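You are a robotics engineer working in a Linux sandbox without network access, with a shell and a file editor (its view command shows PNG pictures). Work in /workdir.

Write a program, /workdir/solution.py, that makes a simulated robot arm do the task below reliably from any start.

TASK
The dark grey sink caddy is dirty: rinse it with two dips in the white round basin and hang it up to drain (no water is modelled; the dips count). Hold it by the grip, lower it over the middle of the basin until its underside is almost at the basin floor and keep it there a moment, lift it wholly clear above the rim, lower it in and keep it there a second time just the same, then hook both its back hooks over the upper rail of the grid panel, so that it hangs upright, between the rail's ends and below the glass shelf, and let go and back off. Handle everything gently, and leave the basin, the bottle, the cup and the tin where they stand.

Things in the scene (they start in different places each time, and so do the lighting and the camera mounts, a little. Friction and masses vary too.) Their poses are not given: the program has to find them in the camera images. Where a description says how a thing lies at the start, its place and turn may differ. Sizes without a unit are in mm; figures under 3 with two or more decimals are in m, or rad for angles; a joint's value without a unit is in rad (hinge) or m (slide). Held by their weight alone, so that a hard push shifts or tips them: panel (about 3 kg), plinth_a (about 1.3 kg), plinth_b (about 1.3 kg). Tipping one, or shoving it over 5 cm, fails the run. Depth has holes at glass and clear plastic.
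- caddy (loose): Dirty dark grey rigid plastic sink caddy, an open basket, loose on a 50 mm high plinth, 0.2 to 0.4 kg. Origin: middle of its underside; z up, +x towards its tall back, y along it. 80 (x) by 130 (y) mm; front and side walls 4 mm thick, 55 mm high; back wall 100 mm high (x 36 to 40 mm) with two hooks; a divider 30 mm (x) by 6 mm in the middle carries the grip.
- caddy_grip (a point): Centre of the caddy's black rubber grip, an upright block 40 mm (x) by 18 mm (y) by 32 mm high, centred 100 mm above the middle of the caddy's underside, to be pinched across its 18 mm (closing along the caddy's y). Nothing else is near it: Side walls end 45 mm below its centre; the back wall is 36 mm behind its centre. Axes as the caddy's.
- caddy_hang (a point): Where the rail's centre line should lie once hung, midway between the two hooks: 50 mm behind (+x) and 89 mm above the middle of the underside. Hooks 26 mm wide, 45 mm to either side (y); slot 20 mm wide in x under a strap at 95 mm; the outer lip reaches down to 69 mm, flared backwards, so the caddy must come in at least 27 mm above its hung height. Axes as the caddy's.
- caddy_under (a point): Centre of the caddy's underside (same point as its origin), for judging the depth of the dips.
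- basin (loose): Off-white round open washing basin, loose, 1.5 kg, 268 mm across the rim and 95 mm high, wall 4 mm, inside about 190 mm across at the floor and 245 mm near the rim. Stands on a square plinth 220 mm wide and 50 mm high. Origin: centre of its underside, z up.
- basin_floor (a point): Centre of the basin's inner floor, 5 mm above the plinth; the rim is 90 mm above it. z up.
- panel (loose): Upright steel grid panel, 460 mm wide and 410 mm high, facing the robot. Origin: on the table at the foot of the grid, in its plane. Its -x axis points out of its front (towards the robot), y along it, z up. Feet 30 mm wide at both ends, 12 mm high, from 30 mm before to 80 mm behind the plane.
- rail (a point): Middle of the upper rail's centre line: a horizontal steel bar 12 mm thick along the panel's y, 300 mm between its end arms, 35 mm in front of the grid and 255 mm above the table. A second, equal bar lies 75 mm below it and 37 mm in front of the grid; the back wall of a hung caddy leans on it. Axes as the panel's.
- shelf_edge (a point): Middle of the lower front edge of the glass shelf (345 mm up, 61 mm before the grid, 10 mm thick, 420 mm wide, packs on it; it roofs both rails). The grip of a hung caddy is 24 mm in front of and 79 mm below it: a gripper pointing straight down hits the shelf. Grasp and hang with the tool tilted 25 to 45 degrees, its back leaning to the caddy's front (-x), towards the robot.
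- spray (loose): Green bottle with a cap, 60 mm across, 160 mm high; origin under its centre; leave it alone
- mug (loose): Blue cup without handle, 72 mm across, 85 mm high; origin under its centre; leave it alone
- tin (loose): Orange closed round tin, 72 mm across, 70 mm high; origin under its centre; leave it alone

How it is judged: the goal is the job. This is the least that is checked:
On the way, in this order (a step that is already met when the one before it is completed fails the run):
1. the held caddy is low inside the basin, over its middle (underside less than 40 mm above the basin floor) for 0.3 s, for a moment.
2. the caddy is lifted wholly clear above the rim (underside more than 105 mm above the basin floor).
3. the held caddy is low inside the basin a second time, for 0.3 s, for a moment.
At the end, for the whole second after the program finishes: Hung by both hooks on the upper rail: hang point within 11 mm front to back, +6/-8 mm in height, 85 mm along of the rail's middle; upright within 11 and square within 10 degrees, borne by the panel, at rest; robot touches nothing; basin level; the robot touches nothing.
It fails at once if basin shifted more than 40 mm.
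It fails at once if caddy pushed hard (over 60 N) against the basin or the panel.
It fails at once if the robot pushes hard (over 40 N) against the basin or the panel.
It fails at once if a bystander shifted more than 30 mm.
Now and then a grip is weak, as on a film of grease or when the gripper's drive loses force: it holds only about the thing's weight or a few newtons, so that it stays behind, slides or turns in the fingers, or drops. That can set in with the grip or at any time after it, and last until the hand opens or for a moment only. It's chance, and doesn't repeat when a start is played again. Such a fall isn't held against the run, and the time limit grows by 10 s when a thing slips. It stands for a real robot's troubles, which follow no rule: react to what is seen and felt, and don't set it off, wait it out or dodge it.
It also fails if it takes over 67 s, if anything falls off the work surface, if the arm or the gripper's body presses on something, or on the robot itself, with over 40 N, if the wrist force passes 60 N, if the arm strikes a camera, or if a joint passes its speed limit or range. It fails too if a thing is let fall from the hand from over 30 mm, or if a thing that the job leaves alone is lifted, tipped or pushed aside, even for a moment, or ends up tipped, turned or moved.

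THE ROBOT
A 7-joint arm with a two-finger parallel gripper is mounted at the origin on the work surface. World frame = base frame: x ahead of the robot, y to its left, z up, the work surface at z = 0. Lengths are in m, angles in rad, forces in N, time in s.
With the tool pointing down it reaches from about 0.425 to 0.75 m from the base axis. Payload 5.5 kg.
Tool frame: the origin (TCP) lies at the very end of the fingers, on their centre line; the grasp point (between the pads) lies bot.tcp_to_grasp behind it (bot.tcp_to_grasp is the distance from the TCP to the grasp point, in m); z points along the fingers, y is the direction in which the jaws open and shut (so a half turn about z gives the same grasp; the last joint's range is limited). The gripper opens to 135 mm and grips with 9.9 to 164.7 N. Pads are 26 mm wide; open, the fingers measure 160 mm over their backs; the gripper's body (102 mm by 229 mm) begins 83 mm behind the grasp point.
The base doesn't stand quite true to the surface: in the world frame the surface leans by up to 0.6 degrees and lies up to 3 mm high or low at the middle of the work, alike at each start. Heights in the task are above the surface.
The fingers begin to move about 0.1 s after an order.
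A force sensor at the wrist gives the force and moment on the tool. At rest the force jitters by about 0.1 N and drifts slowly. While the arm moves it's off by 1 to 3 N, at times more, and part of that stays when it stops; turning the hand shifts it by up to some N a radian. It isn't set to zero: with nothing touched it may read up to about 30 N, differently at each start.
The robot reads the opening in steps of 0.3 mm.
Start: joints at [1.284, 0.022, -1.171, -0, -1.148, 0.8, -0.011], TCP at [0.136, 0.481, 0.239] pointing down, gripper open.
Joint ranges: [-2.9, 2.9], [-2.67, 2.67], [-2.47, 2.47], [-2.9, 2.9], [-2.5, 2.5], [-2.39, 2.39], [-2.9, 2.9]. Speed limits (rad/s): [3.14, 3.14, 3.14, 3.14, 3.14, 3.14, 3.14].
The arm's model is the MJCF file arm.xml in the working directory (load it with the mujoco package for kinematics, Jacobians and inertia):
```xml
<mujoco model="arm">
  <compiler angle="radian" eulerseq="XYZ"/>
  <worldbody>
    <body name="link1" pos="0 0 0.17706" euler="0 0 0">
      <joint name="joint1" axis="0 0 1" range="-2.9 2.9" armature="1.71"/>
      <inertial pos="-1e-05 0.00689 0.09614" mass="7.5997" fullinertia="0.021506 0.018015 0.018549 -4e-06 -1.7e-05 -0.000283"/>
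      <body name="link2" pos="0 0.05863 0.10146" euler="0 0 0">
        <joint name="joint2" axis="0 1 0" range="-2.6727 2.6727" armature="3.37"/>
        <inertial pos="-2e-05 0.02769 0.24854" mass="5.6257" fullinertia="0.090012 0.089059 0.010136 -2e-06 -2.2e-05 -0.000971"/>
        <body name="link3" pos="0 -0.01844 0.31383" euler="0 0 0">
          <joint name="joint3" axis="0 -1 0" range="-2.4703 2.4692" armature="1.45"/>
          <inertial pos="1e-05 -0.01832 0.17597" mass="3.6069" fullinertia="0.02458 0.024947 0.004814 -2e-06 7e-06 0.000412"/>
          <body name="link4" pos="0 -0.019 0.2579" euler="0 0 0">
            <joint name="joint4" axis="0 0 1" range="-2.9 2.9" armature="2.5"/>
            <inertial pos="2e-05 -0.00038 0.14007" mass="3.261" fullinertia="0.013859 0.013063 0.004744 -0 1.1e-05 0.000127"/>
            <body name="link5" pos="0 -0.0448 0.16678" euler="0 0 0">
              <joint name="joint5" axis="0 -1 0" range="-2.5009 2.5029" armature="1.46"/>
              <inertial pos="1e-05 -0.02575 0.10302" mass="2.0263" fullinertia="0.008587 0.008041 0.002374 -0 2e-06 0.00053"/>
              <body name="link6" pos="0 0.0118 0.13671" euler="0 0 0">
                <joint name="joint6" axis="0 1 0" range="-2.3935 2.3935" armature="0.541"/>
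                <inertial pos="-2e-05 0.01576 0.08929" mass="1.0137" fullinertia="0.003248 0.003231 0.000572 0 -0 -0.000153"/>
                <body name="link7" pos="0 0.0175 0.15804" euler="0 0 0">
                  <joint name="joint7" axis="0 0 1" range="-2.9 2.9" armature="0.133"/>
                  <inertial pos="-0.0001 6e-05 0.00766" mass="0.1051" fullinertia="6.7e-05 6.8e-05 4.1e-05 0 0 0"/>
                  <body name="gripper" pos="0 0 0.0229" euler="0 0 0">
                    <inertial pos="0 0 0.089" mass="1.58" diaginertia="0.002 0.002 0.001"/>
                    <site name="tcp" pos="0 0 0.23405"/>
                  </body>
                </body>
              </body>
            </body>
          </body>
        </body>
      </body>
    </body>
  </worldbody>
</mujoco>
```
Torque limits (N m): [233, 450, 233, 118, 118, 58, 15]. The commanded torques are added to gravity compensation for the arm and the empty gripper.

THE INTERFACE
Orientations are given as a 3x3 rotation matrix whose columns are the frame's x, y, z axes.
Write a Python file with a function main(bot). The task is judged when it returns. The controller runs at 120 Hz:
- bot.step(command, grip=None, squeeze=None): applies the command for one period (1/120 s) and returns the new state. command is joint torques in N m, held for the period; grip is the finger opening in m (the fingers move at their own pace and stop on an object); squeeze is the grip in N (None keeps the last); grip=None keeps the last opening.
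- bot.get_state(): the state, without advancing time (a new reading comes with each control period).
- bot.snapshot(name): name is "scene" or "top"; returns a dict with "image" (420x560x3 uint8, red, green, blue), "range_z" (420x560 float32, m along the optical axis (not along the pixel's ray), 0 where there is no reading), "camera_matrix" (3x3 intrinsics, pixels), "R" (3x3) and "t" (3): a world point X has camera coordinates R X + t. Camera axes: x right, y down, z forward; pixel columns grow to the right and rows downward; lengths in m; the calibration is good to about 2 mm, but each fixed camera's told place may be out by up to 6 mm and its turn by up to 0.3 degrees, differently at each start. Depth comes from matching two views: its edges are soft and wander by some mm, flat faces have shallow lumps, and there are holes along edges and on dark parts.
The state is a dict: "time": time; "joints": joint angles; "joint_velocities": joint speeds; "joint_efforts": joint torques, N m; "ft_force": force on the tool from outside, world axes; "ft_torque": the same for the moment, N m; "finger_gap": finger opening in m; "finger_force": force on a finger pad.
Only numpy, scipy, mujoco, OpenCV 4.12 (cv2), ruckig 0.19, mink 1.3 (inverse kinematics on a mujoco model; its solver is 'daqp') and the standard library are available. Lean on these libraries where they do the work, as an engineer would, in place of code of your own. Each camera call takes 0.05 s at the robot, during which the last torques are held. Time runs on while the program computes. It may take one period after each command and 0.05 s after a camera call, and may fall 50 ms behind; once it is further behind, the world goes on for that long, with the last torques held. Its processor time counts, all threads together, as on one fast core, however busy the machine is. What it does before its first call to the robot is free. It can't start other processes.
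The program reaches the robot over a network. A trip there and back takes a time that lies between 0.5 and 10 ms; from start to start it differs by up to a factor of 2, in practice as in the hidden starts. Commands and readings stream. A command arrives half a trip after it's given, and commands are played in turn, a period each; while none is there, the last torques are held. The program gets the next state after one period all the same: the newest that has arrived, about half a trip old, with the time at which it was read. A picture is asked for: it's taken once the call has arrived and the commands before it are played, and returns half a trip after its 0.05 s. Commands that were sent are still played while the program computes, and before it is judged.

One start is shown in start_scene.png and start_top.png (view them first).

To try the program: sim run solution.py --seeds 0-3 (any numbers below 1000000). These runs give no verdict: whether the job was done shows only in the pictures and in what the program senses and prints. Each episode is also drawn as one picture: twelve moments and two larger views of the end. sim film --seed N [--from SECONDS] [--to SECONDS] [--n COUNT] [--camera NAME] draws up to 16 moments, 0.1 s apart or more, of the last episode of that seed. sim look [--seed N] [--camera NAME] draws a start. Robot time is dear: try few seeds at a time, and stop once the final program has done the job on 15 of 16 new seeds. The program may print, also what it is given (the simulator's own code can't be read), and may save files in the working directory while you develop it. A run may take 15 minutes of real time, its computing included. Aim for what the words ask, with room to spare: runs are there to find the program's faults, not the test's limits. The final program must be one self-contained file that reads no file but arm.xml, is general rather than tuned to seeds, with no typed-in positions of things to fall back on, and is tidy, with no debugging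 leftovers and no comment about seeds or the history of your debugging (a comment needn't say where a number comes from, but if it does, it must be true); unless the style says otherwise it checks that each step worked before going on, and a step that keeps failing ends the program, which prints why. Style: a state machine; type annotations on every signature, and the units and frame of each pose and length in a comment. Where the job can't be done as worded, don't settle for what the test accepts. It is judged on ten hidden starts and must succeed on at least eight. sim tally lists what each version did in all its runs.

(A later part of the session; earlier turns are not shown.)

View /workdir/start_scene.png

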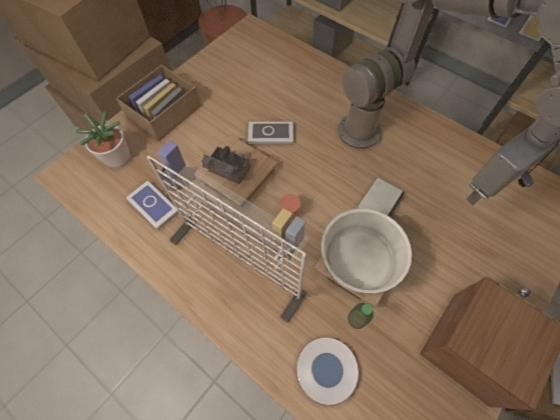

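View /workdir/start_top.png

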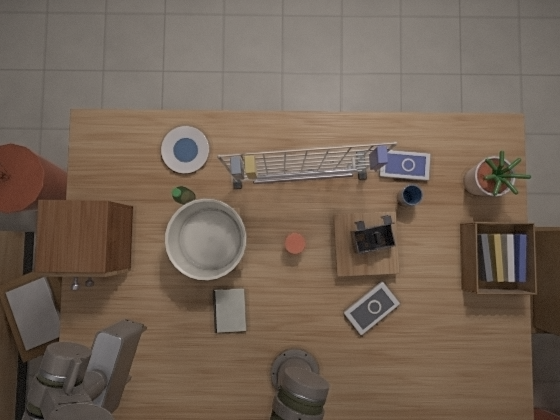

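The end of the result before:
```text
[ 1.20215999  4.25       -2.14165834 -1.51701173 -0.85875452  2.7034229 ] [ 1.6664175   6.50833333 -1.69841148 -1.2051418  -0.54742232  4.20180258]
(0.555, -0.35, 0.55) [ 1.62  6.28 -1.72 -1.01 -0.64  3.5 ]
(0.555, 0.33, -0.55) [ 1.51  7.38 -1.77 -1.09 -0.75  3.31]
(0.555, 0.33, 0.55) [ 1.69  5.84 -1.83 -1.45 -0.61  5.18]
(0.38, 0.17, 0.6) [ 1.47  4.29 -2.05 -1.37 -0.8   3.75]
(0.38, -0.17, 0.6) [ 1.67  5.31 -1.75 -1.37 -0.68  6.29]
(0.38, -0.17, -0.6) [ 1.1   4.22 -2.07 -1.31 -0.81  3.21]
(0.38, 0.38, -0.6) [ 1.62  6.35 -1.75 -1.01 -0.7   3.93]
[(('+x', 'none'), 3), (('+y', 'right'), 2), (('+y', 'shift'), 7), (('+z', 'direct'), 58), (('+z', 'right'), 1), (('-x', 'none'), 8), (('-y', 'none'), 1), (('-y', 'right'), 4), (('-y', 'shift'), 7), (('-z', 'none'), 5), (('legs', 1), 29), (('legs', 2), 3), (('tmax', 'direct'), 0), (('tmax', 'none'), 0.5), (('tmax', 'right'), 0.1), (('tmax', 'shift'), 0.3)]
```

```bash
cd /workdir; cat dev.py - > devB.py <<'E'
_h=Job.do_hook;_n=[0,0]
def h(self):
    _n[0]+=1
    if _n[0]==1: self.hold=Hold.SLIPPERY
    return _h(self)
Job.do_hook=h
_f=Job.do_find
def f(self):
    r=_f(self)
    if r is State.DONE and not _n[1]: _n[1]=1;print('   hung; forcing a re-hang');return State.GRASP
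    return r
Job.do_find=f
E
sim run devB.py --seeds 125; sim run dev.py --seeds 107; awk 'length>120{print FILENAME": "FNR": "length}' solution.py; wc -l solution.py; cat p3.py
```

```bash
cd /workdir; cat p4.py | head -420
```

```text
seed 125: ran (40.65 s, 0.14 s of it while the program computed)
  peaks (forces smoothed over 0.04 s; joint_speed as a share of its limit): {'wrist_N': 9.82, 'joint_speed': 0.53}
  printed:
       0.8 loc [ 524.3 -341.5   50. ] [  0.    0.  -14.5] 0.92 1337
       8.0 held [ 1.4 -0.1  1.8] [ 0.   4.1 -0. ] 0.79 391
       13.0 held [-2.1  0.  -1.7] [ 0.  -0.1 -0. ] 0.88 1191
       16.1 held [-0.1  0.1 -0. ] [0.  1.8 0. ] 0.83 1146
       19.4 held [-1.  -0.  -0.7] [ 0.   0.8 -0. ] 0.88 714
       23.4 feel True [-0.8 -0.1 -1.3]
       hung; forcing a re-hang
     29.4 s  LIFT failed: the fingers lost their hold
       29.8 held [ 0.  -0.   0.6] [-0. -0. -0.] 0.71 291
     30.4 s  HOOK failed: the fingers lost their hold
       30.8 held [ 0.   0.  -0.6] [ 0. -0. -0.] 0.82 267
       33.1 held [ 6.6  0.  -0.2] [ 0.   4.3 -0. ] 0.86 745
       37.1 feel True [-0.8 -0.1 -1.3]
     39.2 s  done: the caddy was dipped twice and hangs on the rail
       end [-11.    1.4   0.3] [-0.9 -5.   4.5] 0.76 1046
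       force drops [('23.56', '0'), ('37.20', '0')]
       data/r6329608563.pkl survey@0.0 grasp@0.8 lift@7.2 rinse@8.0 rinse@13.6 hook@16.8 seat@20.7 release@23.4 find@25.1 grasp@25.6 lift@29.1 recover@29.4 hook@29.8 recover@30.4 hook@30.8 seat@34.3 release@37.1 find@38.7
seed 125 drawn, picture: /workdir/pics/film_64_125.png
1 run
seed 107: ran (28.53 s, 0.05 s of it while the program computed)
  peaks (forces smoothed over 0.04 s; joint_speed as a share of its limit): {'wrist_N': 6.42, 'joint_speed': 0.4}
  printed:
       0.7 loc [ 492.5 -352.3   50. ] [  0.    0.  -33.4] 0.89 1416
       6.5 held [-0.  -0.  -2.5] [-0.  0.  0.] 0.82 260
       11.6 held [ 0.9 -0.  -0.7] [ 0.   1.5 -0. ] 0.87 1102
       14.7 held [ 0.1  0.  -2.3] [0.  1.4 0. ] 0.9 1144
       18.5 held [-0.5 -0.  -1.7] [ 0.   2.1 -0. ] 0.91 657
       22.0 feel True [15.2  0.  40.9]
       24.5 feel True [ 7.9 -0.1  2.9]
     27.2 s  done: the caddy was dipped twice and hangs on the rail
       end [-1.8 -3.6  1.6] [ 0.4 -0.7  1.4] 0.86 899
       force drops [('25.18', '0')]
       data/r6354383831.pkl survey@0.0 grasp@0.7 lift@5.7 rinse@6.5 rinse@12.2 hook@15.3 seat@22.3 release@25.1 find@26.7
seed 107 drawn, picture: /workdir/pics/film_65_107.png
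1 run
1418 solution.py
# ---------------------------------------------------------------------------- the arm

PERIOD = 1.0 / 120.0  # s


@dataclass(frozen=True)
class Pace:
    """Limits of a move."""
    speed: float         # m/s of the hand; rad/s of the fastest joint in a swing
    acceleration: float  # m/s^2; rad/s^2 in a swing


SWING = Pace(1.2, 2.5)
CARRY, DIP, NEAR = Pace(0.30, 0.7), Pace(0.18, 0.5), Pace(0.12, 0.5)
LOWER, FEEL = Pace(0.04, 0.3), Pace(0.009, 0.3)


class Arm:
    """Torque control of the arm along smooth paths, and its senses."""

    BANDWIDTH = np.array([20.0, 20.0, 20.0, 20.0, 20.0, 24.0, 28.0])  # rad/s
    TORQUE_LIMITS = np.array([233.0, 450.0, 233.0, 118.0, 118.0, 58.0, 15.0])  # N m
    DRY_FRICTION = np.array([11.0, 28.0, 15.5, 7.8, 5.2, 4.5, 0.85])  # N m, from logged moves
    VISCOUS_FRICTION = np.array([3.6, 12.0, 4.8, 6.0, 3.9, 3.0, 0.5])  # N m s/rad, likewise
    SHOULDER = np.array([0.0, 0.0, 0.279])  # m, world frame: joint 2
    WRIST = np.array([0.0, 0.0, -0.403])    # m, hand frame: joint 6
    RAISED = np.array([-0.5, -1.0, 0.0, -1.9, 0.2])  # rad, joints 2 to 6: hand high and near the base
    TOP_SPEED = 2.4     # rad/s
    TURN_RADIUS = 0.25  # m of path that one rad of turning counts as

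    def __init__(self, bot: Any) -> None:
        self.bot = bot
        self.model = mujoco.MjModel.from_xml_path("arm.xml")
        self.data = mujoco.MjData(self.model)
        self.config = mink.Configuration(self.model)
        self.hand_task = mink.FrameTask("tcp", "site", position_cost=1.0, orientation_cost=0.5)
        self.posture_task = mink.PostureTask(self.model, cost=[0, 0, 0, 0, 0, 0.2, 0])
        self.limits = [mink.ConfigurationLimit(self.model, min_distance_from_limits=0.08)]
        self.tcp_in_hand = pose((0.0, 0.0, bot.tcp_to_grasp))
        self.table = np.eye(4)  # table frame in the world frame

        self.state = bot.get_state()
        self.home = np.array(self.state["joints"])
        self.target = self.home.copy()      # rad
        self.target_speed = np.zeros(7)     # rad/s
        self.history = deque([(self.target, self.target_speed)] * 3, maxlen=3)
        self.integral = np.zeros(7)         # rad s
        self.opening: float | None = None   # m
        self.squeeze: float | None = None   # N
        self.forces = deque([np.array(self.state["ft_force"])], maxlen=5)
        self.last_step = time.process_time()

    @property
    def now(self) -> float:
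        """Time of the newest reading (s)."""
        return float(self.state["time"])

    @property
    def gap(self) -> float:
        """Opening of the fingers (m)."""
        return float(self.state["finger_gap"])

    @property
    def force(self) -> Array:
        """Smoothed force on the tool (N, world axes), offset included."""
        return np.mean(self.forces, axis=0)

    def hand_at(self, joints: Array) -> Array:
        """Pose of the hand for joint angles (rad)."""
        self.config.update(joints)
        tcp = self.config.get_transform_frame_to_world("tcp", "site").as_matrix()
        return inv(self.table) @ tcp @ inv(self.tcp_in_hand)

    @property
    def hand(self) -> Array:
        """Measured pose of the hand."""
        return self.hand_at(np.array(self.state["joints"]))

    def _towards(self, joints: Array, hand: Array) -> Array:
        """One step of inverse kinematics from joint angles (rad) towards a hand pose."""
        # The spare joint, the sixth, bends with the reach, so that the elbow neither folds nor locks.
        reach = np.linalg.norm(apply(hand, self.WRIST) - self.SHOULDER)
        self.posture_task.set_target(np.full(7, 0.4 + 0.5 * np.tanh((reach - 0.58) / 0.12)))
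        self.config.update(joints)
        self.hand_task.set_target(mink.SE3.from_matrix(self.table @ hand @ self.tcp_in_hand))
        return joints + mink.solve_ik(self.config, [self.hand_task, self.posture_task], 1.0, "daqp",
                                      damping=1e-6, limits=self.limits)

    def trace(self, joints: Array, goal: Array, steps: int = 10, offset: Offset = STRAIGHT) -> list[Array]:
        """Joint angles (rad) along a move from `joints` to a hand pose; [] if it fails."""
        start, path = self.hand_at(joints), [joints]
        for share in np.r_[np.linspace(0.0, 1.0, steps + 1)[1:], 1.0, 1.0]:
            path.append(self._towards(path[-1], between(start, goal, share, offset)))
            self.tick()
        error = inv(self.hand_at(path[-1])) @ goal
        reached = np.linalg.norm(error[:3, 3]) < 0.001 and np.linalg.norm(rotvec_of(error)) < 0.01
        return path if reached and np.abs(np.diff(path, axis=0)).max() < 0.6 else []

    def solve(self, hand: Array) -> Array | None:
        """Joint angles (rad) for a hand pose, in the arm's usual posture; None if out of reach."""
        joints = self.home.copy()
        wrist = apply(hand, self.WRIST)
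        joints[0] = np.arctan2(wrist[1], wrist[0])
        turn = inv(self.hand_at(joints)) @ hand
        joints[6] = np.clip(np.arctan2(turn[1, 0] - turn[0, 1], turn[0, 0] + turn[1, 1]), -2.7, 2.7)
        path = self.trace(joints, hand)
        return path[-1] if path else None

    def step(self, target: Array | None = None) -> None:
        """One control period that follows the joint target (rad); None holds the last one."""
        target = self.target if target is None else target
        speed = (target - self.target) / PERIOD
        speed /= max(1.0, np.abs(speed).max() / self.TOP_SPEED)
        target = self.target + speed * PERIOD
        acceleration = np.clip((speed - self.target_speed) / PERIOD, -15.0, 15.0)
        self.target, self.target_speed = target, speed

        # Readings are old, so they are compared with an equally old target.
        self.history.append((target, speed))
        error = self.history[0][0] - self.state["joints"]
        speed_error = self.history[0][1] - self.state["joint_velocities"]
        self.integral = np.clip(self.integral + error * PERIOD, -0.002, 0.002)
        rate = self.BANDWIDTH
        self.data.qpos[:], self.data.qvel[:] = target, 0.0
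        mujoco.mj_forward(self.model, self.data)
        gravity = self.data.qfrc_bias.copy()
        self.data.qvel[:] = speed
        self.data.qacc[:] = acceleration + rate ** 2 * (error + 4.0 * self.integral) + 1.6 * rate * speed_error
        mujoco.mj_inverse(self.model, self.data)
        friction = self.DRY_FRICTION * np.tanh((speed + 5.0 * error) / 0.005) + self.VISCOUS_FRICTION * speed
        torque = np.clip(self.data.qfrc_inverse - gravity + friction, -self.TORQUE_LIMITS, self.TORQUE_LIMITS)

        self.state = self.bot.step(torque, grip=self.opening, squeeze=self.squeeze)
        self.forces.append(np.array(self.state["ft_force"]))
        self.last_step = time.process_time()

    def tick(self) -> None:
        """Hold still for a period if a computation has used most of one."""
        if time.process_time() - self.last_step > 0.6 * PERIOD:
            self.step()

    def wait(self, duration: float, until: Check = lambda: False) -> bool:
        """Hold still for a duration (s); True if `until` ended it early."""
        end = self.now + duration
        while self.now < end:
            self.step()
            if until():
                return True
        return False

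    def _run(self, length: float, pace: Pace, joints_at: Callable[[float], Array], until: Check) -> bool:
        """Follow a path, given by share of its length; brakes and returns True once `until` holds."""
        plan = ruckig.InputParameter(1)
        plan.current_position, plan.target_position = [0.0], [length]
        plan.max_velocity, plan.max_acceleration = [pace.speed], [pace.acceleration]
        plan.max_jerk = [10.0 * pace.acceleration]
        generator, output = ruckig.Ruckig(1, PERIOD), ruckig.OutputParameter(1)
        stopped, working = False, True
        while working:
            working = generator.update(plan, output) == ruckig.Result.Working
            output.pass_to_input(plan)
            self.step(joints_at(output.new_position[0] / length))
            if not stopped and until():
                stopped = True
                plan.control_interface = ruckig.ControlInterface.Velocity
                plan.max_acceleration, plan.max_jerk = [2.0 * pace.acceleration], [60.0 * pace.acceleration]
        return stopped

    def swing(self, joints: Array, until: Check) -> bool:
        """Move to joint angles (rad) on a straight line in joint space."""
        start = self.target
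        length = max(np.abs(joints - start).max(), 1e-4)
        return self._run(length, SWING, lambda share: start + share * (joints - start), until)

    def move(self, goal: Array, pace: Pace, until: Check, offset: Offset = STRAIGHT) -> bool:
        """Move the hand to a pose; `offset` (m, table axes) bends the otherwise straight path."""
        start = self.hand_at(self.target)
        length = max(np.linalg.norm(goal[:3, 3] - start[:3, 3]),
                     self.TURN_RADIUS * np.linalg.norm(rotvec_of(inv(start) @ goal)))
        if length < 2e-4:
            return False
        astray = False

        def joints_at(share: float) -> Array:
            nonlocal astray
            hand = between(start, goal, share, offset)
            joints = self._towards(self.target, hand)
            astray = astray or np.linalg.norm(self.hand_at(joints)[:3, 3] - hand[:3, 3]) > 0.003
            return joints

        stopped = self._run(length, pace, joints_at, lambda: astray or until())
        if astray:
            raise Failure("a pose is out of the arm's reach")
        return stopped

    def set_fingers(self, opening: float, speed: float) -> None:
        """Ramp the ordered opening to `opening` (m) at `speed` (m/s), holding the arm still."""
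        for value in np.linspace(self.gap, opening, int(abs(opening - self.gap) / speed / PERIOD) + 2):
            self.opening = float(value)
            self.step()

    def rest(self) -> None:
        """Leave the arm to its gravity compensation and friction."""
        self.bot.step(np.zeros(7))

    def snapshots(self, camera: str, count: int) -> list[dict[str, Any]]:
        """Pictures taken while the arm holds still."""
        shots = []
        for _ in range(count):
            shots.append(self.bot.snapshot(camera))
            self.step()
            self.step()
        return shots
```

```text
# ---------------------------------------------------------------------------- the job

SQUEEZE, HARD_SQUEEZE = 60.0, 130.0         # N: as a rule, and once the caddy has slipped
TRAVEL_HEIGHT = BASIN_RIM + 0.038           # m, the caddy's underside above the table
TRAVEL_JOINT_SPEED = 1.7                    # rad/s
DIP_HEIGHT = BASIN_FLOOR + 0.012            # m, likewise
DIP_TIME = 0.9                              # s at the bottom of each dip
ENTRY_HEIGHT = 0.042                        # m above the hung height at which the hooks cross the rail
ENTRY_PITCH = np.radians(4.0)               # rad; keeps the underside off the lower bar
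STAND_OFF = 0.075                           # m before the hung place, where the hold is checked
TOUCH_FORCE, BUMP_FORCE = 2.5, 9.0          # N: felt on purpose, and met by accident
LAST_REGRASP = 45.0                         # s; later than this, a weak hold has to do
MAX_TRIES = 4                               # failures of one state that end the program


@dataclass(frozen=True)
class Grasp:
    """A way to take hold of the caddy."""
    hand: Array   # hand in the caddy frame
    width: float  # m between the pads

    @property
    def opening(self) -> float:
        """Opening (m) with which the fingers come and go."""
        return self.width + 0.042


def grasps(point: Sequence[float], jaws: Sequence[float], width: float, towards: Sequence[float],
           tilts: Sequence[float], both_ways: bool = True) -> list[Grasp]:
    """Grasps of `width` (m) at a point (m), the fingers pointing `towards` it (all in the caddy frame).

    Each is tilted about the axis of the jaws by one of `tilts` (degrees).
    """
    hand = pose(point)
    hand[:3, :3] = np.column_stack([np.cross(jaws, towards), jaws, towards])
    return [Grasp(hand @ pose(pitch=-np.radians(tilt)) @ pose(yaw=turn), width)
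            for tilt in tilts for turn in ((0.0, np.pi) if both_ways else (0.0,))]


# The job is done with a pinch of the grip, the tool's back leaning to the caddy's front.
WORKING_GRASPS = grasps(GRIP, (0, 1, 0), GRIP_WIDTH, (0, 0, -1), (35, 41, 29), both_ways=False)
# With these a fallen caddy can be stood up again: by the grip, or across either end of the basket.
RIGHTING_GRASPS = (grasps(GRIP, (0, 1, 0), GRIP_WIDTH, (0, 0, -1), (0, 20, -20, 45, -45, 60))
                   + grasps((0, 0.048, 0.036), (1, 0, 0), 0.080, (0, 0, -1), (45, 60))
                   + grasps((0, -0.048, 0.036), (-1, 0, 0), 0.080, (0, 0, -1), (45, 60)))
# With these a caddy that lies on one end can be lifted out of a tight spot as it lies.
SHIFTING_GRASPS = (grasps((0, 0.048, 0.030), (1, 0, 0), 0.080, (0, -1, 0), (0, 20))
                   + grasps((0, -0.048, 0.030), (-1, 0, 0), 0.080, (0, 1, 0), (0, 20))
                   + grasps((-0.008, 0.054, 0.0275), (0, 0, 1), 0.055, (0, -1, 0), (0, 25, -25))
                   + grasps((-0.008, -0.054, 0.0275), (0, 0, 1), 0.055, (0, 1, 0), (0, 25, -25)))


@dataclass(frozen=True)
class Plan:
    """How to pick the caddy up."""
    grasp: Grasp
    start: Array         # rad, the joint angles from which the hand comes in
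    place: Array | None  # pose in which to put a fallen caddy down again; None to go on with the job


class Slip(Failure):
    """The caddy moved in the fingers or left them."""


class Hold(Enum):
    FIRM = auto()
    FALTERING = auto()  # the force on the pads has dropped
    SLIPPERY = auto()   # the caddy has moved in the fingers at full force


class State(Enum):
    SURVEY = auto()    # find the basin, the panel and the caddy
    GRASP = auto()     # take hold of the caddy
    LIFT = auto()      # raise it and see that it came along
    RINSE = auto()     # one dip
    HOOK = auto()      # bring the hooks over the rail
    SEAT = auto()      # lower them onto it
    RELEASE = auto()   # let go and back off
    FIND = auto()      # see where the caddy is, with the hand empty
    RECOVER = auto()   # decide what to do after a step has failed
    SET_DOWN = auto()  # stand the caddy somewhere flat, to take hold afresh
    DONE = auto()


class Job:
    """The state machine: each state is a method that returns the next state."""

    def __init__(self, bot: Any) -> None:
        self.finder = CaddyFinder()
        self.hand_skin = skin(HAND_BOXES, 0.02)
        self.caddy_skin = skin(CADDY_BOXES[[0, 4, 6, 7, 8, 11, 12]], 0.02)
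        self.arm = Arm(bot)
        self.corrections = {"top": np.eye(4), "scene": np.eye(4)}  # see View
        self.obstacles: Obstacles
        self.basin: Array  # m, table xy
        self.panel: Array  # pose
        self.stand: Array  # pose of the caddy as first seen on its plinth
        self.caddy: Array  # pose of the caddy as last seen out of the hand
        self.grasp = WORKING_GRASPS[0]
        self.engaged = False                # the fingers are at the caddy
        self.held: Array | None = None      # caddy in the hand frame, while the fingers are shut on it
        self.hold = Hold.FIRM
        self.righting: Array | None = None  # pose in which to put a fallen caddy down
        self.dips = 0

    def run(self) -> None:
        """Step through the states until the job is done or one of them keeps failing."""
        state, failures = State.SURVEY, Counter()
        while state is not State.DONE:
            try:
                state = getattr(self, f"do_{state.name.lower()}")()
            except Failure as failure:
                failures[state] += 1
                print(f"{self.arm.now:5.1f} s  {state.name} failed: {failure}")
                if failures[state] >= MAX_TRIES:
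                    print(f"giving up: {state.name} has failed {MAX_TRIES} times")
                    return
                state = State.SURVEY if state is State.SURVEY else State.RECOVER
        print(f"{self.arm.now:5.1f} s  done: the caddy was dipped twice and hangs on the rail")

    def next_task(self) -> State:
        """The state that carries on with the job, the caddy being in the hand."""
        return State.RINSE if self.dips < 2 else State.HOOK

    # ------------------------------------------------------------------ states

    def do_survey(self) -> State:
        """Bring both cameras into the table frame and find the things."""
        arm = self.arm
        self.corrections = {camera: np.eye(4) for camera in self.corrections}
        views = self.look(3)
        told = [view.pose.copy() for view in views]
        arm.table = level_views(views)
        centres = []
        for view in views:
            arm.tick()
            centres.append(find_basin(view))
        self.basin = np.mean(centres, axis=0)
        if np.linalg.norm(centres[0] - centres[1]) > 0.03:
            raise Failure("the cameras disagree about the basin")
        for camera, view, before, centre in zip(self.corrections, views, told, centres):
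            view.pose[:2, 3] += self.basin - centre
            self.corrections[camera] = view.pose @ inv(before)
        arm.tick()
        self.panel = find_panel(views[0], arm.tick)
        self.finder.panel, self.finder.basin = self.panel, self.basin
        self.caddy = self.stand = self.locate(views)
        self.obstacles = Obstacles(views[0], self.panel, self.caddy, arm.hand, arm.tick)
        return State.GRASP

    def do_grasp(self) -> State:
        """Come in along the fingers and close them gently."""
        arm = self.arm
        plan = self.plan_grasp()
        self.grasp, self.righting = plan.grasp, plan.place
        hand = self.caddy @ self.grasp.hand
        arm.opening, arm.squeeze = self.grasp.opening, SQUEEZE
        self.swing_clear(plan.start)
        self.engaged = True
        if (arm.move(hand @ pose((0.0, 0.0, -0.045)), CARRY, self.pushed(BUMP_FORCE))
                or arm.move(hand, NEAR, self.pushed(BUMP_FORCE))):
            raise Failure("the fingers bumped into something")
        arm.set_fingers(self.grasp.width + 0.020, 0.15)
        arm.set_fingers(self.grasp.width - 0.006, 0.045)
        arm.opening = 0.0
        arm.wait(0.5, self.gripping)
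        arm.wait(0.05)
        if not self.gripping():
            raise Failure(f"no firm hold: {arm.gap * 1e3:.1f} mm, {arm.state['finger_force']:.0f} N")
        # The pads centre and square the caddy; along them it is where it was seen.
        shift = apply(inv(arm.hand), hand[:3, 3]) * (1, 0, 1)
        self.held, self.hold = pose(shift) @ inv(self.grasp.hand), Hold.FIRM
        return State.LIFT

    def do_lift(self) -> State:
        """Raise the caddy a little and see that it follows."""
        self.carry(self.raised(self.carried(), 0.020), NEAR)
        if self.righting is not None:
            return State.SET_DOWN
        self.check_hold(self.see_held())
        return self.next_task()

    def do_rinse(self) -> State:
        """From clear above the rim, lower the caddy almost to the basin floor and keep it there."""
        arm = self.arm
        above, low = (pose((*self.basin, z), yaw_of(self.panel)) for z in (TRAVEL_HEIGHT, DIP_HEIGHT))
        self.rise()
        self.travel(above)
        self.carry(low, DIP)
        end = arm.now + DIP_TIME
        seen = self.see_held()
        arm.wait(end - arm.now)
        if seen is not None and not self.dropped():
            if np.linalg.norm(seen[:2, 3] - self.basin) > 0.025 or seen[2, 3] > DIP_HEIGHT + 0.012:
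                raise Failure("the caddy did not reach the bottom of the basin")
            self.dips += 1
        self.check_hold(seen)
        return self.next_task()

    def do_hook(self) -> State:
        """Bring the back wall up to the rail and step back to the middle of the hooks' slot."""
        self.rise()
        self.travel(self.entry(-STAND_OFF))
        self.check_hold(self.see_held())
        self.carry(self.entry(-0.008), NEAR)
        x = 0.0  # m; a caddy that gives in the fingers cannot feel for the rail, so the cameras must do
        if self.hold is Hold.FIRM:
            if not self.feel(self.entry(SLOT_PLAY + 0.011), -self.entry(0.0)[:3, 0]):
                self.tighten(Hold.SLIPPERY)
                raise Slip("the back wall did not meet the rail")
            x = (inv(self.entry(0.0)) @ self.carried(measured=True))[0, 3] - SLOT_PLAY
            if x < -0.011:
                raise Failure("the caddy met something before the rail")
        self.carry(self.entry(x - 0.001), NEAR)
        return State.SEAT

    def do_seat(self) -> State:
        """Lower the hooks until the rail bears them; a weak hold is no reason to stop here."""
        arm = self.arm
        back, up = self.entry(0.0)[:3, 0], self.entry(0.0)[:3, 2]
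        arm.wait(0.15)
        free, given = arm.force, np.zeros(3)

        def give_way(_: float) -> Array:
            """Offset (m) by which the hand yields to a push on the hooks from the front or back."""
            push = (arm.force - free) @ back
            given[:] += back * np.clip(push - np.clip(push, -1.2, 1.2), -4.0, 4.0) * 0.004 * PERIOD
            return given

        near = self.carried() @ pose((0.0, 0.0, 0.009 - ENTRY_HEIGHT))
        firm = self.hold is Hold.FIRM
        early = self.probe(near, LOWER, self.pushed(2 * TOUCH_FORCE, up), self.dropped, give_way)
        felt = not early and self.feel(self.raised(self.carried(), -0.019 if firm else -0.014), up, self.dropped)
        if not (felt and self.on_rail(self.carried(measured=True) @ pose((-SLOT_PLAY, 0.0, 0.0)))):
            seen = self.see_held()
            if seen is None or not self.on_rail(seen @ pose((-SLOT_PLAY, 0.0, 0.0)), np.radians(20.0)):
                raise Failure("the hooks did not come down on the rail")
        elif firm and self.gripping():  # ease it towards the lower bar, so that it has little way to swing
            upright = self.carried() @ about(HANG, pose(pitch=-ENTRY_PITCH))
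            self.probe(upright, LOWER, self.pushed(TOUCH_FORCE, -back), self.dropped)
        return State.RELEASE

    def do_release(self) -> State:
        """Open the fingers and withdraw along them."""
        arm = self.arm
        self.held = None
        arm.set_fingers(self.grasp.opening, 0.08)
        if not arm.wait(0.6, lambda: arm.gap > self.grasp.opening - 0.004):
            raise Failure("the fingers did not open")
        hand = arm.hand_at(arm.target)
        for distance in (0.13, 0.09, 0.05):
            away = hand @ pose((0.0, 0.0, -distance))
            if arm.trace(arm.target, away, 4):
                if arm.move(away, CARRY, self.pushed(BUMP_FORCE)):
                    raise Failure("the hand caught on something as it withdrew")
                break
        self.engaged = False
        return State.FIND

    def do_find(self) -> State:
        """See whether the caddy hangs as it should, or else where it has come to rest."""
        arm = self.arm
        views = self.look(3)
        hung = self.finder.refine(views, self.panel @ pose(RAIL - HANG - (SLOT_PLAY, 0.0, 0.0)), arm.hand, arm.tick)
        if hung.support > 0.6 and hung.pixels > 300 and self.on_rail(hung.pose):
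            self.caddy = hung.pose
        else:
            try:
                self.caddy = self.locate(views)
            except Failure:  # the arm may be hiding it
                self.swing_clear(arm.home)
                self.caddy = self.locate(self.look(3))
        return State.DONE if self.dips >= 2 and self.on_rail(self.caddy) else State.GRASP

    def do_recover(self) -> State:
        """Carry on if the hold allows, or else take hold afresh; never let go of a caddy aloft."""
        arm = self.arm
        arm.wait(0.2)
        if not self.engaged:
            return State.FIND
        seen = None if self.held is None or self.dropped() else self.see_held()
        if self.held is None or self.dropped():
            return State.RELEASE
        if seen is None:
            return State.SET_DOWN
        self.held = inv(arm.hand) @ seen
        if self.hold is Hold.FALTERING and self.gripping():
            self.hold = Hold.FIRM
        slide, turn = self.displacement(self.grasp.hand @ self.held)
        if self.righting is not None or slide > 0.016 or turn > np.radians(16.0):
            return State.SET_DOWN
        rail_is_next = self.dips >= 2 and seen[2, 3] > BASIN_RIM
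        if self.hold is Hold.FIRM or rail_is_next or arm.now > LAST_REGRASP:
            return self.next_task()
        return State.SET_DOWN

    def do_set_down(self) -> State:
        """Stand the caddy where it was picked up, on its plinth or in the basin, whichever is nearest."""
        arm, caddy = self.arm, self.carried()
        if self.hold is Hold.FIRM:
            self.hold = Hold.SLIPPERY  # from here on only a drop is worth stopping for
        if self.righting is not None:
            place = self.righting
            self.rise()
            self.swing_clear(arm.solve(self.aloft(place) @ inv(self.held)))
        else:
            def distance(spot: Array) -> float:
                return float(np.linalg.norm(spot[:2, 3] - caddy[:2, 3]))

            places = [self.stand, pose((*self.basin, BASIN_FLOOR), yaw_of(self.panel))]
            if distance(self.caddy) < 0.03 and lean_of(self.caddy) < 0.01 and self.caddy[2, 3] < 0.06:
                places = [self.caddy]
            place = min(places, key=distance)
            if distance(place) > 0.03:
                self.rise()
                self.travel(self.aloft(place))
        if self.carried()[2, 3] > place[2, 3] + 0.010:
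            self.probe(pose((0.0, 0.0, 0.008)) @ place, DIP, self.pushed(BUMP_FORCE), self.dropped)
        self.feel(pose((0.0, 0.0, -0.006)) @ place, np.array([0.0, 0.0, 1.0]), self.dropped)
        if self.carried()[2, 3] > place[2, 3] + 0.022:
            raise Failure("the caddy did not get down to its support")
        return State.RELEASE

    # ------------------------------------------------------------------ seeing

    def look(self, count: int) -> list[View]:
        """Views from the top and the scene camera, each averaged over `count` snapshots."""
        self.arm.wait(0.08)
        return [View(self.arm.snapshots(camera, count), correction)
                for camera, correction in self.corrections.items()]

    def locate(self, views: Sequence[View]) -> Array:
        """Pose of the free caddy; one that stands on something flat is taken to be exactly upright."""
        arm = self.arm
        sighting = self.finder.search(views, arm.hand, arm.tick)
        x, y, z = sighting.pose[:3, 3]
        ground = 0.0 if z < PLINTH_HEIGHT / 2 else PLINTH_HEIGHT
        if np.linalg.norm(self.basin - (x, y)) < BASIN_RADII[0]:
            ground = BASIN_FLOOR
        if lean_of(sighting.pose) < 0.2 and abs(z - ground) < 0.008:
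            upright = self.finder.refine(views, pose((x, y, ground), yaw_of(sighting.pose)), arm.hand,
                                         arm.tick, np.eye(6)[:, [0, 1, 5]])
            if upright.support > sighting.support - 0.06:
                sighting = upright
        if sighting.support < 0.62 or sighting.pixels < 500:
            raise Failure(f"the caddy was not recognised (support {sighting.support:.2f})")
        return sighting.pose

    def see_held(self) -> Array | None:
        """Pose of the caddy in the fingers, which let it slide and pitch; None if not seen there."""
        arm = self.arm
        views, hand = self.look(1), arm.hand
        expected = hand @ self.held
        best = self.finder.judge(views, expected, hand, arm.tick)
        if best.pixels < 300:  # between the hand and the shelf only its height can be told
            best = self.finder.refine(views, expected, hand, arm.tick, np.eye(6)[:, [2]])
            return best.pose if best.support > 0.6 and best.pixels > 30 else None
        freedoms = np.eye(6)[:, [0, 1, 2, 4]]
        best = self.finder.refine(views, expected, hand, arm.tick, freedoms)
        if best.support < 0.75:
            guesses = [self.finder.judge(views, expected @ about(GRIP, pose((0, 0, -drop), pitch=pitch)),
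                                         hand, arm.tick)
                       for drop in (0.0, 0.010, 0.020) for pitch in (-0.4, -0.2, 0.0, 0.2, 0.4)]
            guess = max(guesses, key=lambda sighting: sighting.support)
            best = max(best, self.finder.refine(views, guess.pose, hand, arm.tick, freedoms),
                       key=lambda sighting: sighting.support)
        if best.support < 0.6 or best.pixels < 150:
            return None
        sideways = apply(inv(expected), apply(best.pose, GRIP))[1]  # the cameras' error: the pads centre it
        return best.pose @ pose((0.0, -sideways, 0.0))

    @staticmethod
    def displacement(change: Array) -> tuple[float, float]:
        """How far the grip slides (m) and turns (rad) under a change of pose in the caddy frame."""
        return float(np.linalg.norm(apply(change, GRIP) - GRIP)), float(np.linalg.norm(rotvec_of(change)))

    def check_hold(self, seen: Array | None) -> None:
        """Raise Slip if a firmly held caddy is not `seen` where it should be; follow a weakly held one."""
        if self.lost():
            self.tighten(Hold.FALTERING)
            raise Slip("the fingers lost their hold")
        if seen is None:
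            self.tighten(Hold.SLIPPERY)
            raise Slip("the caddy is not seen in the hand")
        slide, turn = self.displacement(inv(self.carried(measured=True)) @ seen)
        if self.hold is not Hold.FIRM:
            self.held = inv(self.arm.hand) @ seen
        elif slide > 0.007 or turn > np.radians(7.5):
            self.tighten(Hold.SLIPPERY)
            raise Slip(f"the caddy slid {slide * 1e3:.0f} mm and turned {np.degrees(turn):.0f} degrees")

    def on_rail(self, caddy: Array, lean: float = np.radians(11.0)) -> bool:
        """Whether a caddy pose has the rail in its hooks, square and within `lean` (rad) of upright."""
        local = inv(self.panel) @ caddy
        # A hanging caddy slides forward until the rail is against the lips.
        off = np.abs(apply(local, HANG + (SLOT_PLAY, 0.0, 0.0)) - RAIL)
        return bool((off < (0.013, 0.080, 0.008)).all()
                    and lean_of(local) < lean and abs(yaw_of(local)) < np.radians(9.0))

    # ------------------------------------------------------------------ feeling

    def gripping(self) -> bool:
        """Whether the fingers are shut, with the force ordered, on something of the expected width."""
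        return (abs(self.arm.gap - self.grasp.width) < 0.003
                and self.arm.state["finger_force"] > 0.975 * self.arm.squeeze)

    def dropped(self) -> bool:
        """Whether the fingers have shut on nothing."""
        return self.arm.gap < 0.003

    def lost(self) -> bool:
        """Whether a firm hold has weakened or a weak one is gone."""
        return not self.gripping() if self.hold is Hold.FIRM else self.dropped()

    def tighten(self, hold: Hold) -> None:
        """Note that the hold is weak, and squeeze harder."""
        self.hold = hold if self.hold is Hold.FIRM else self.hold
        self.arm.squeeze = HARD_SQUEEZE

    def pushed(self, limit: float, direction: Array | None = None) -> Check:
```

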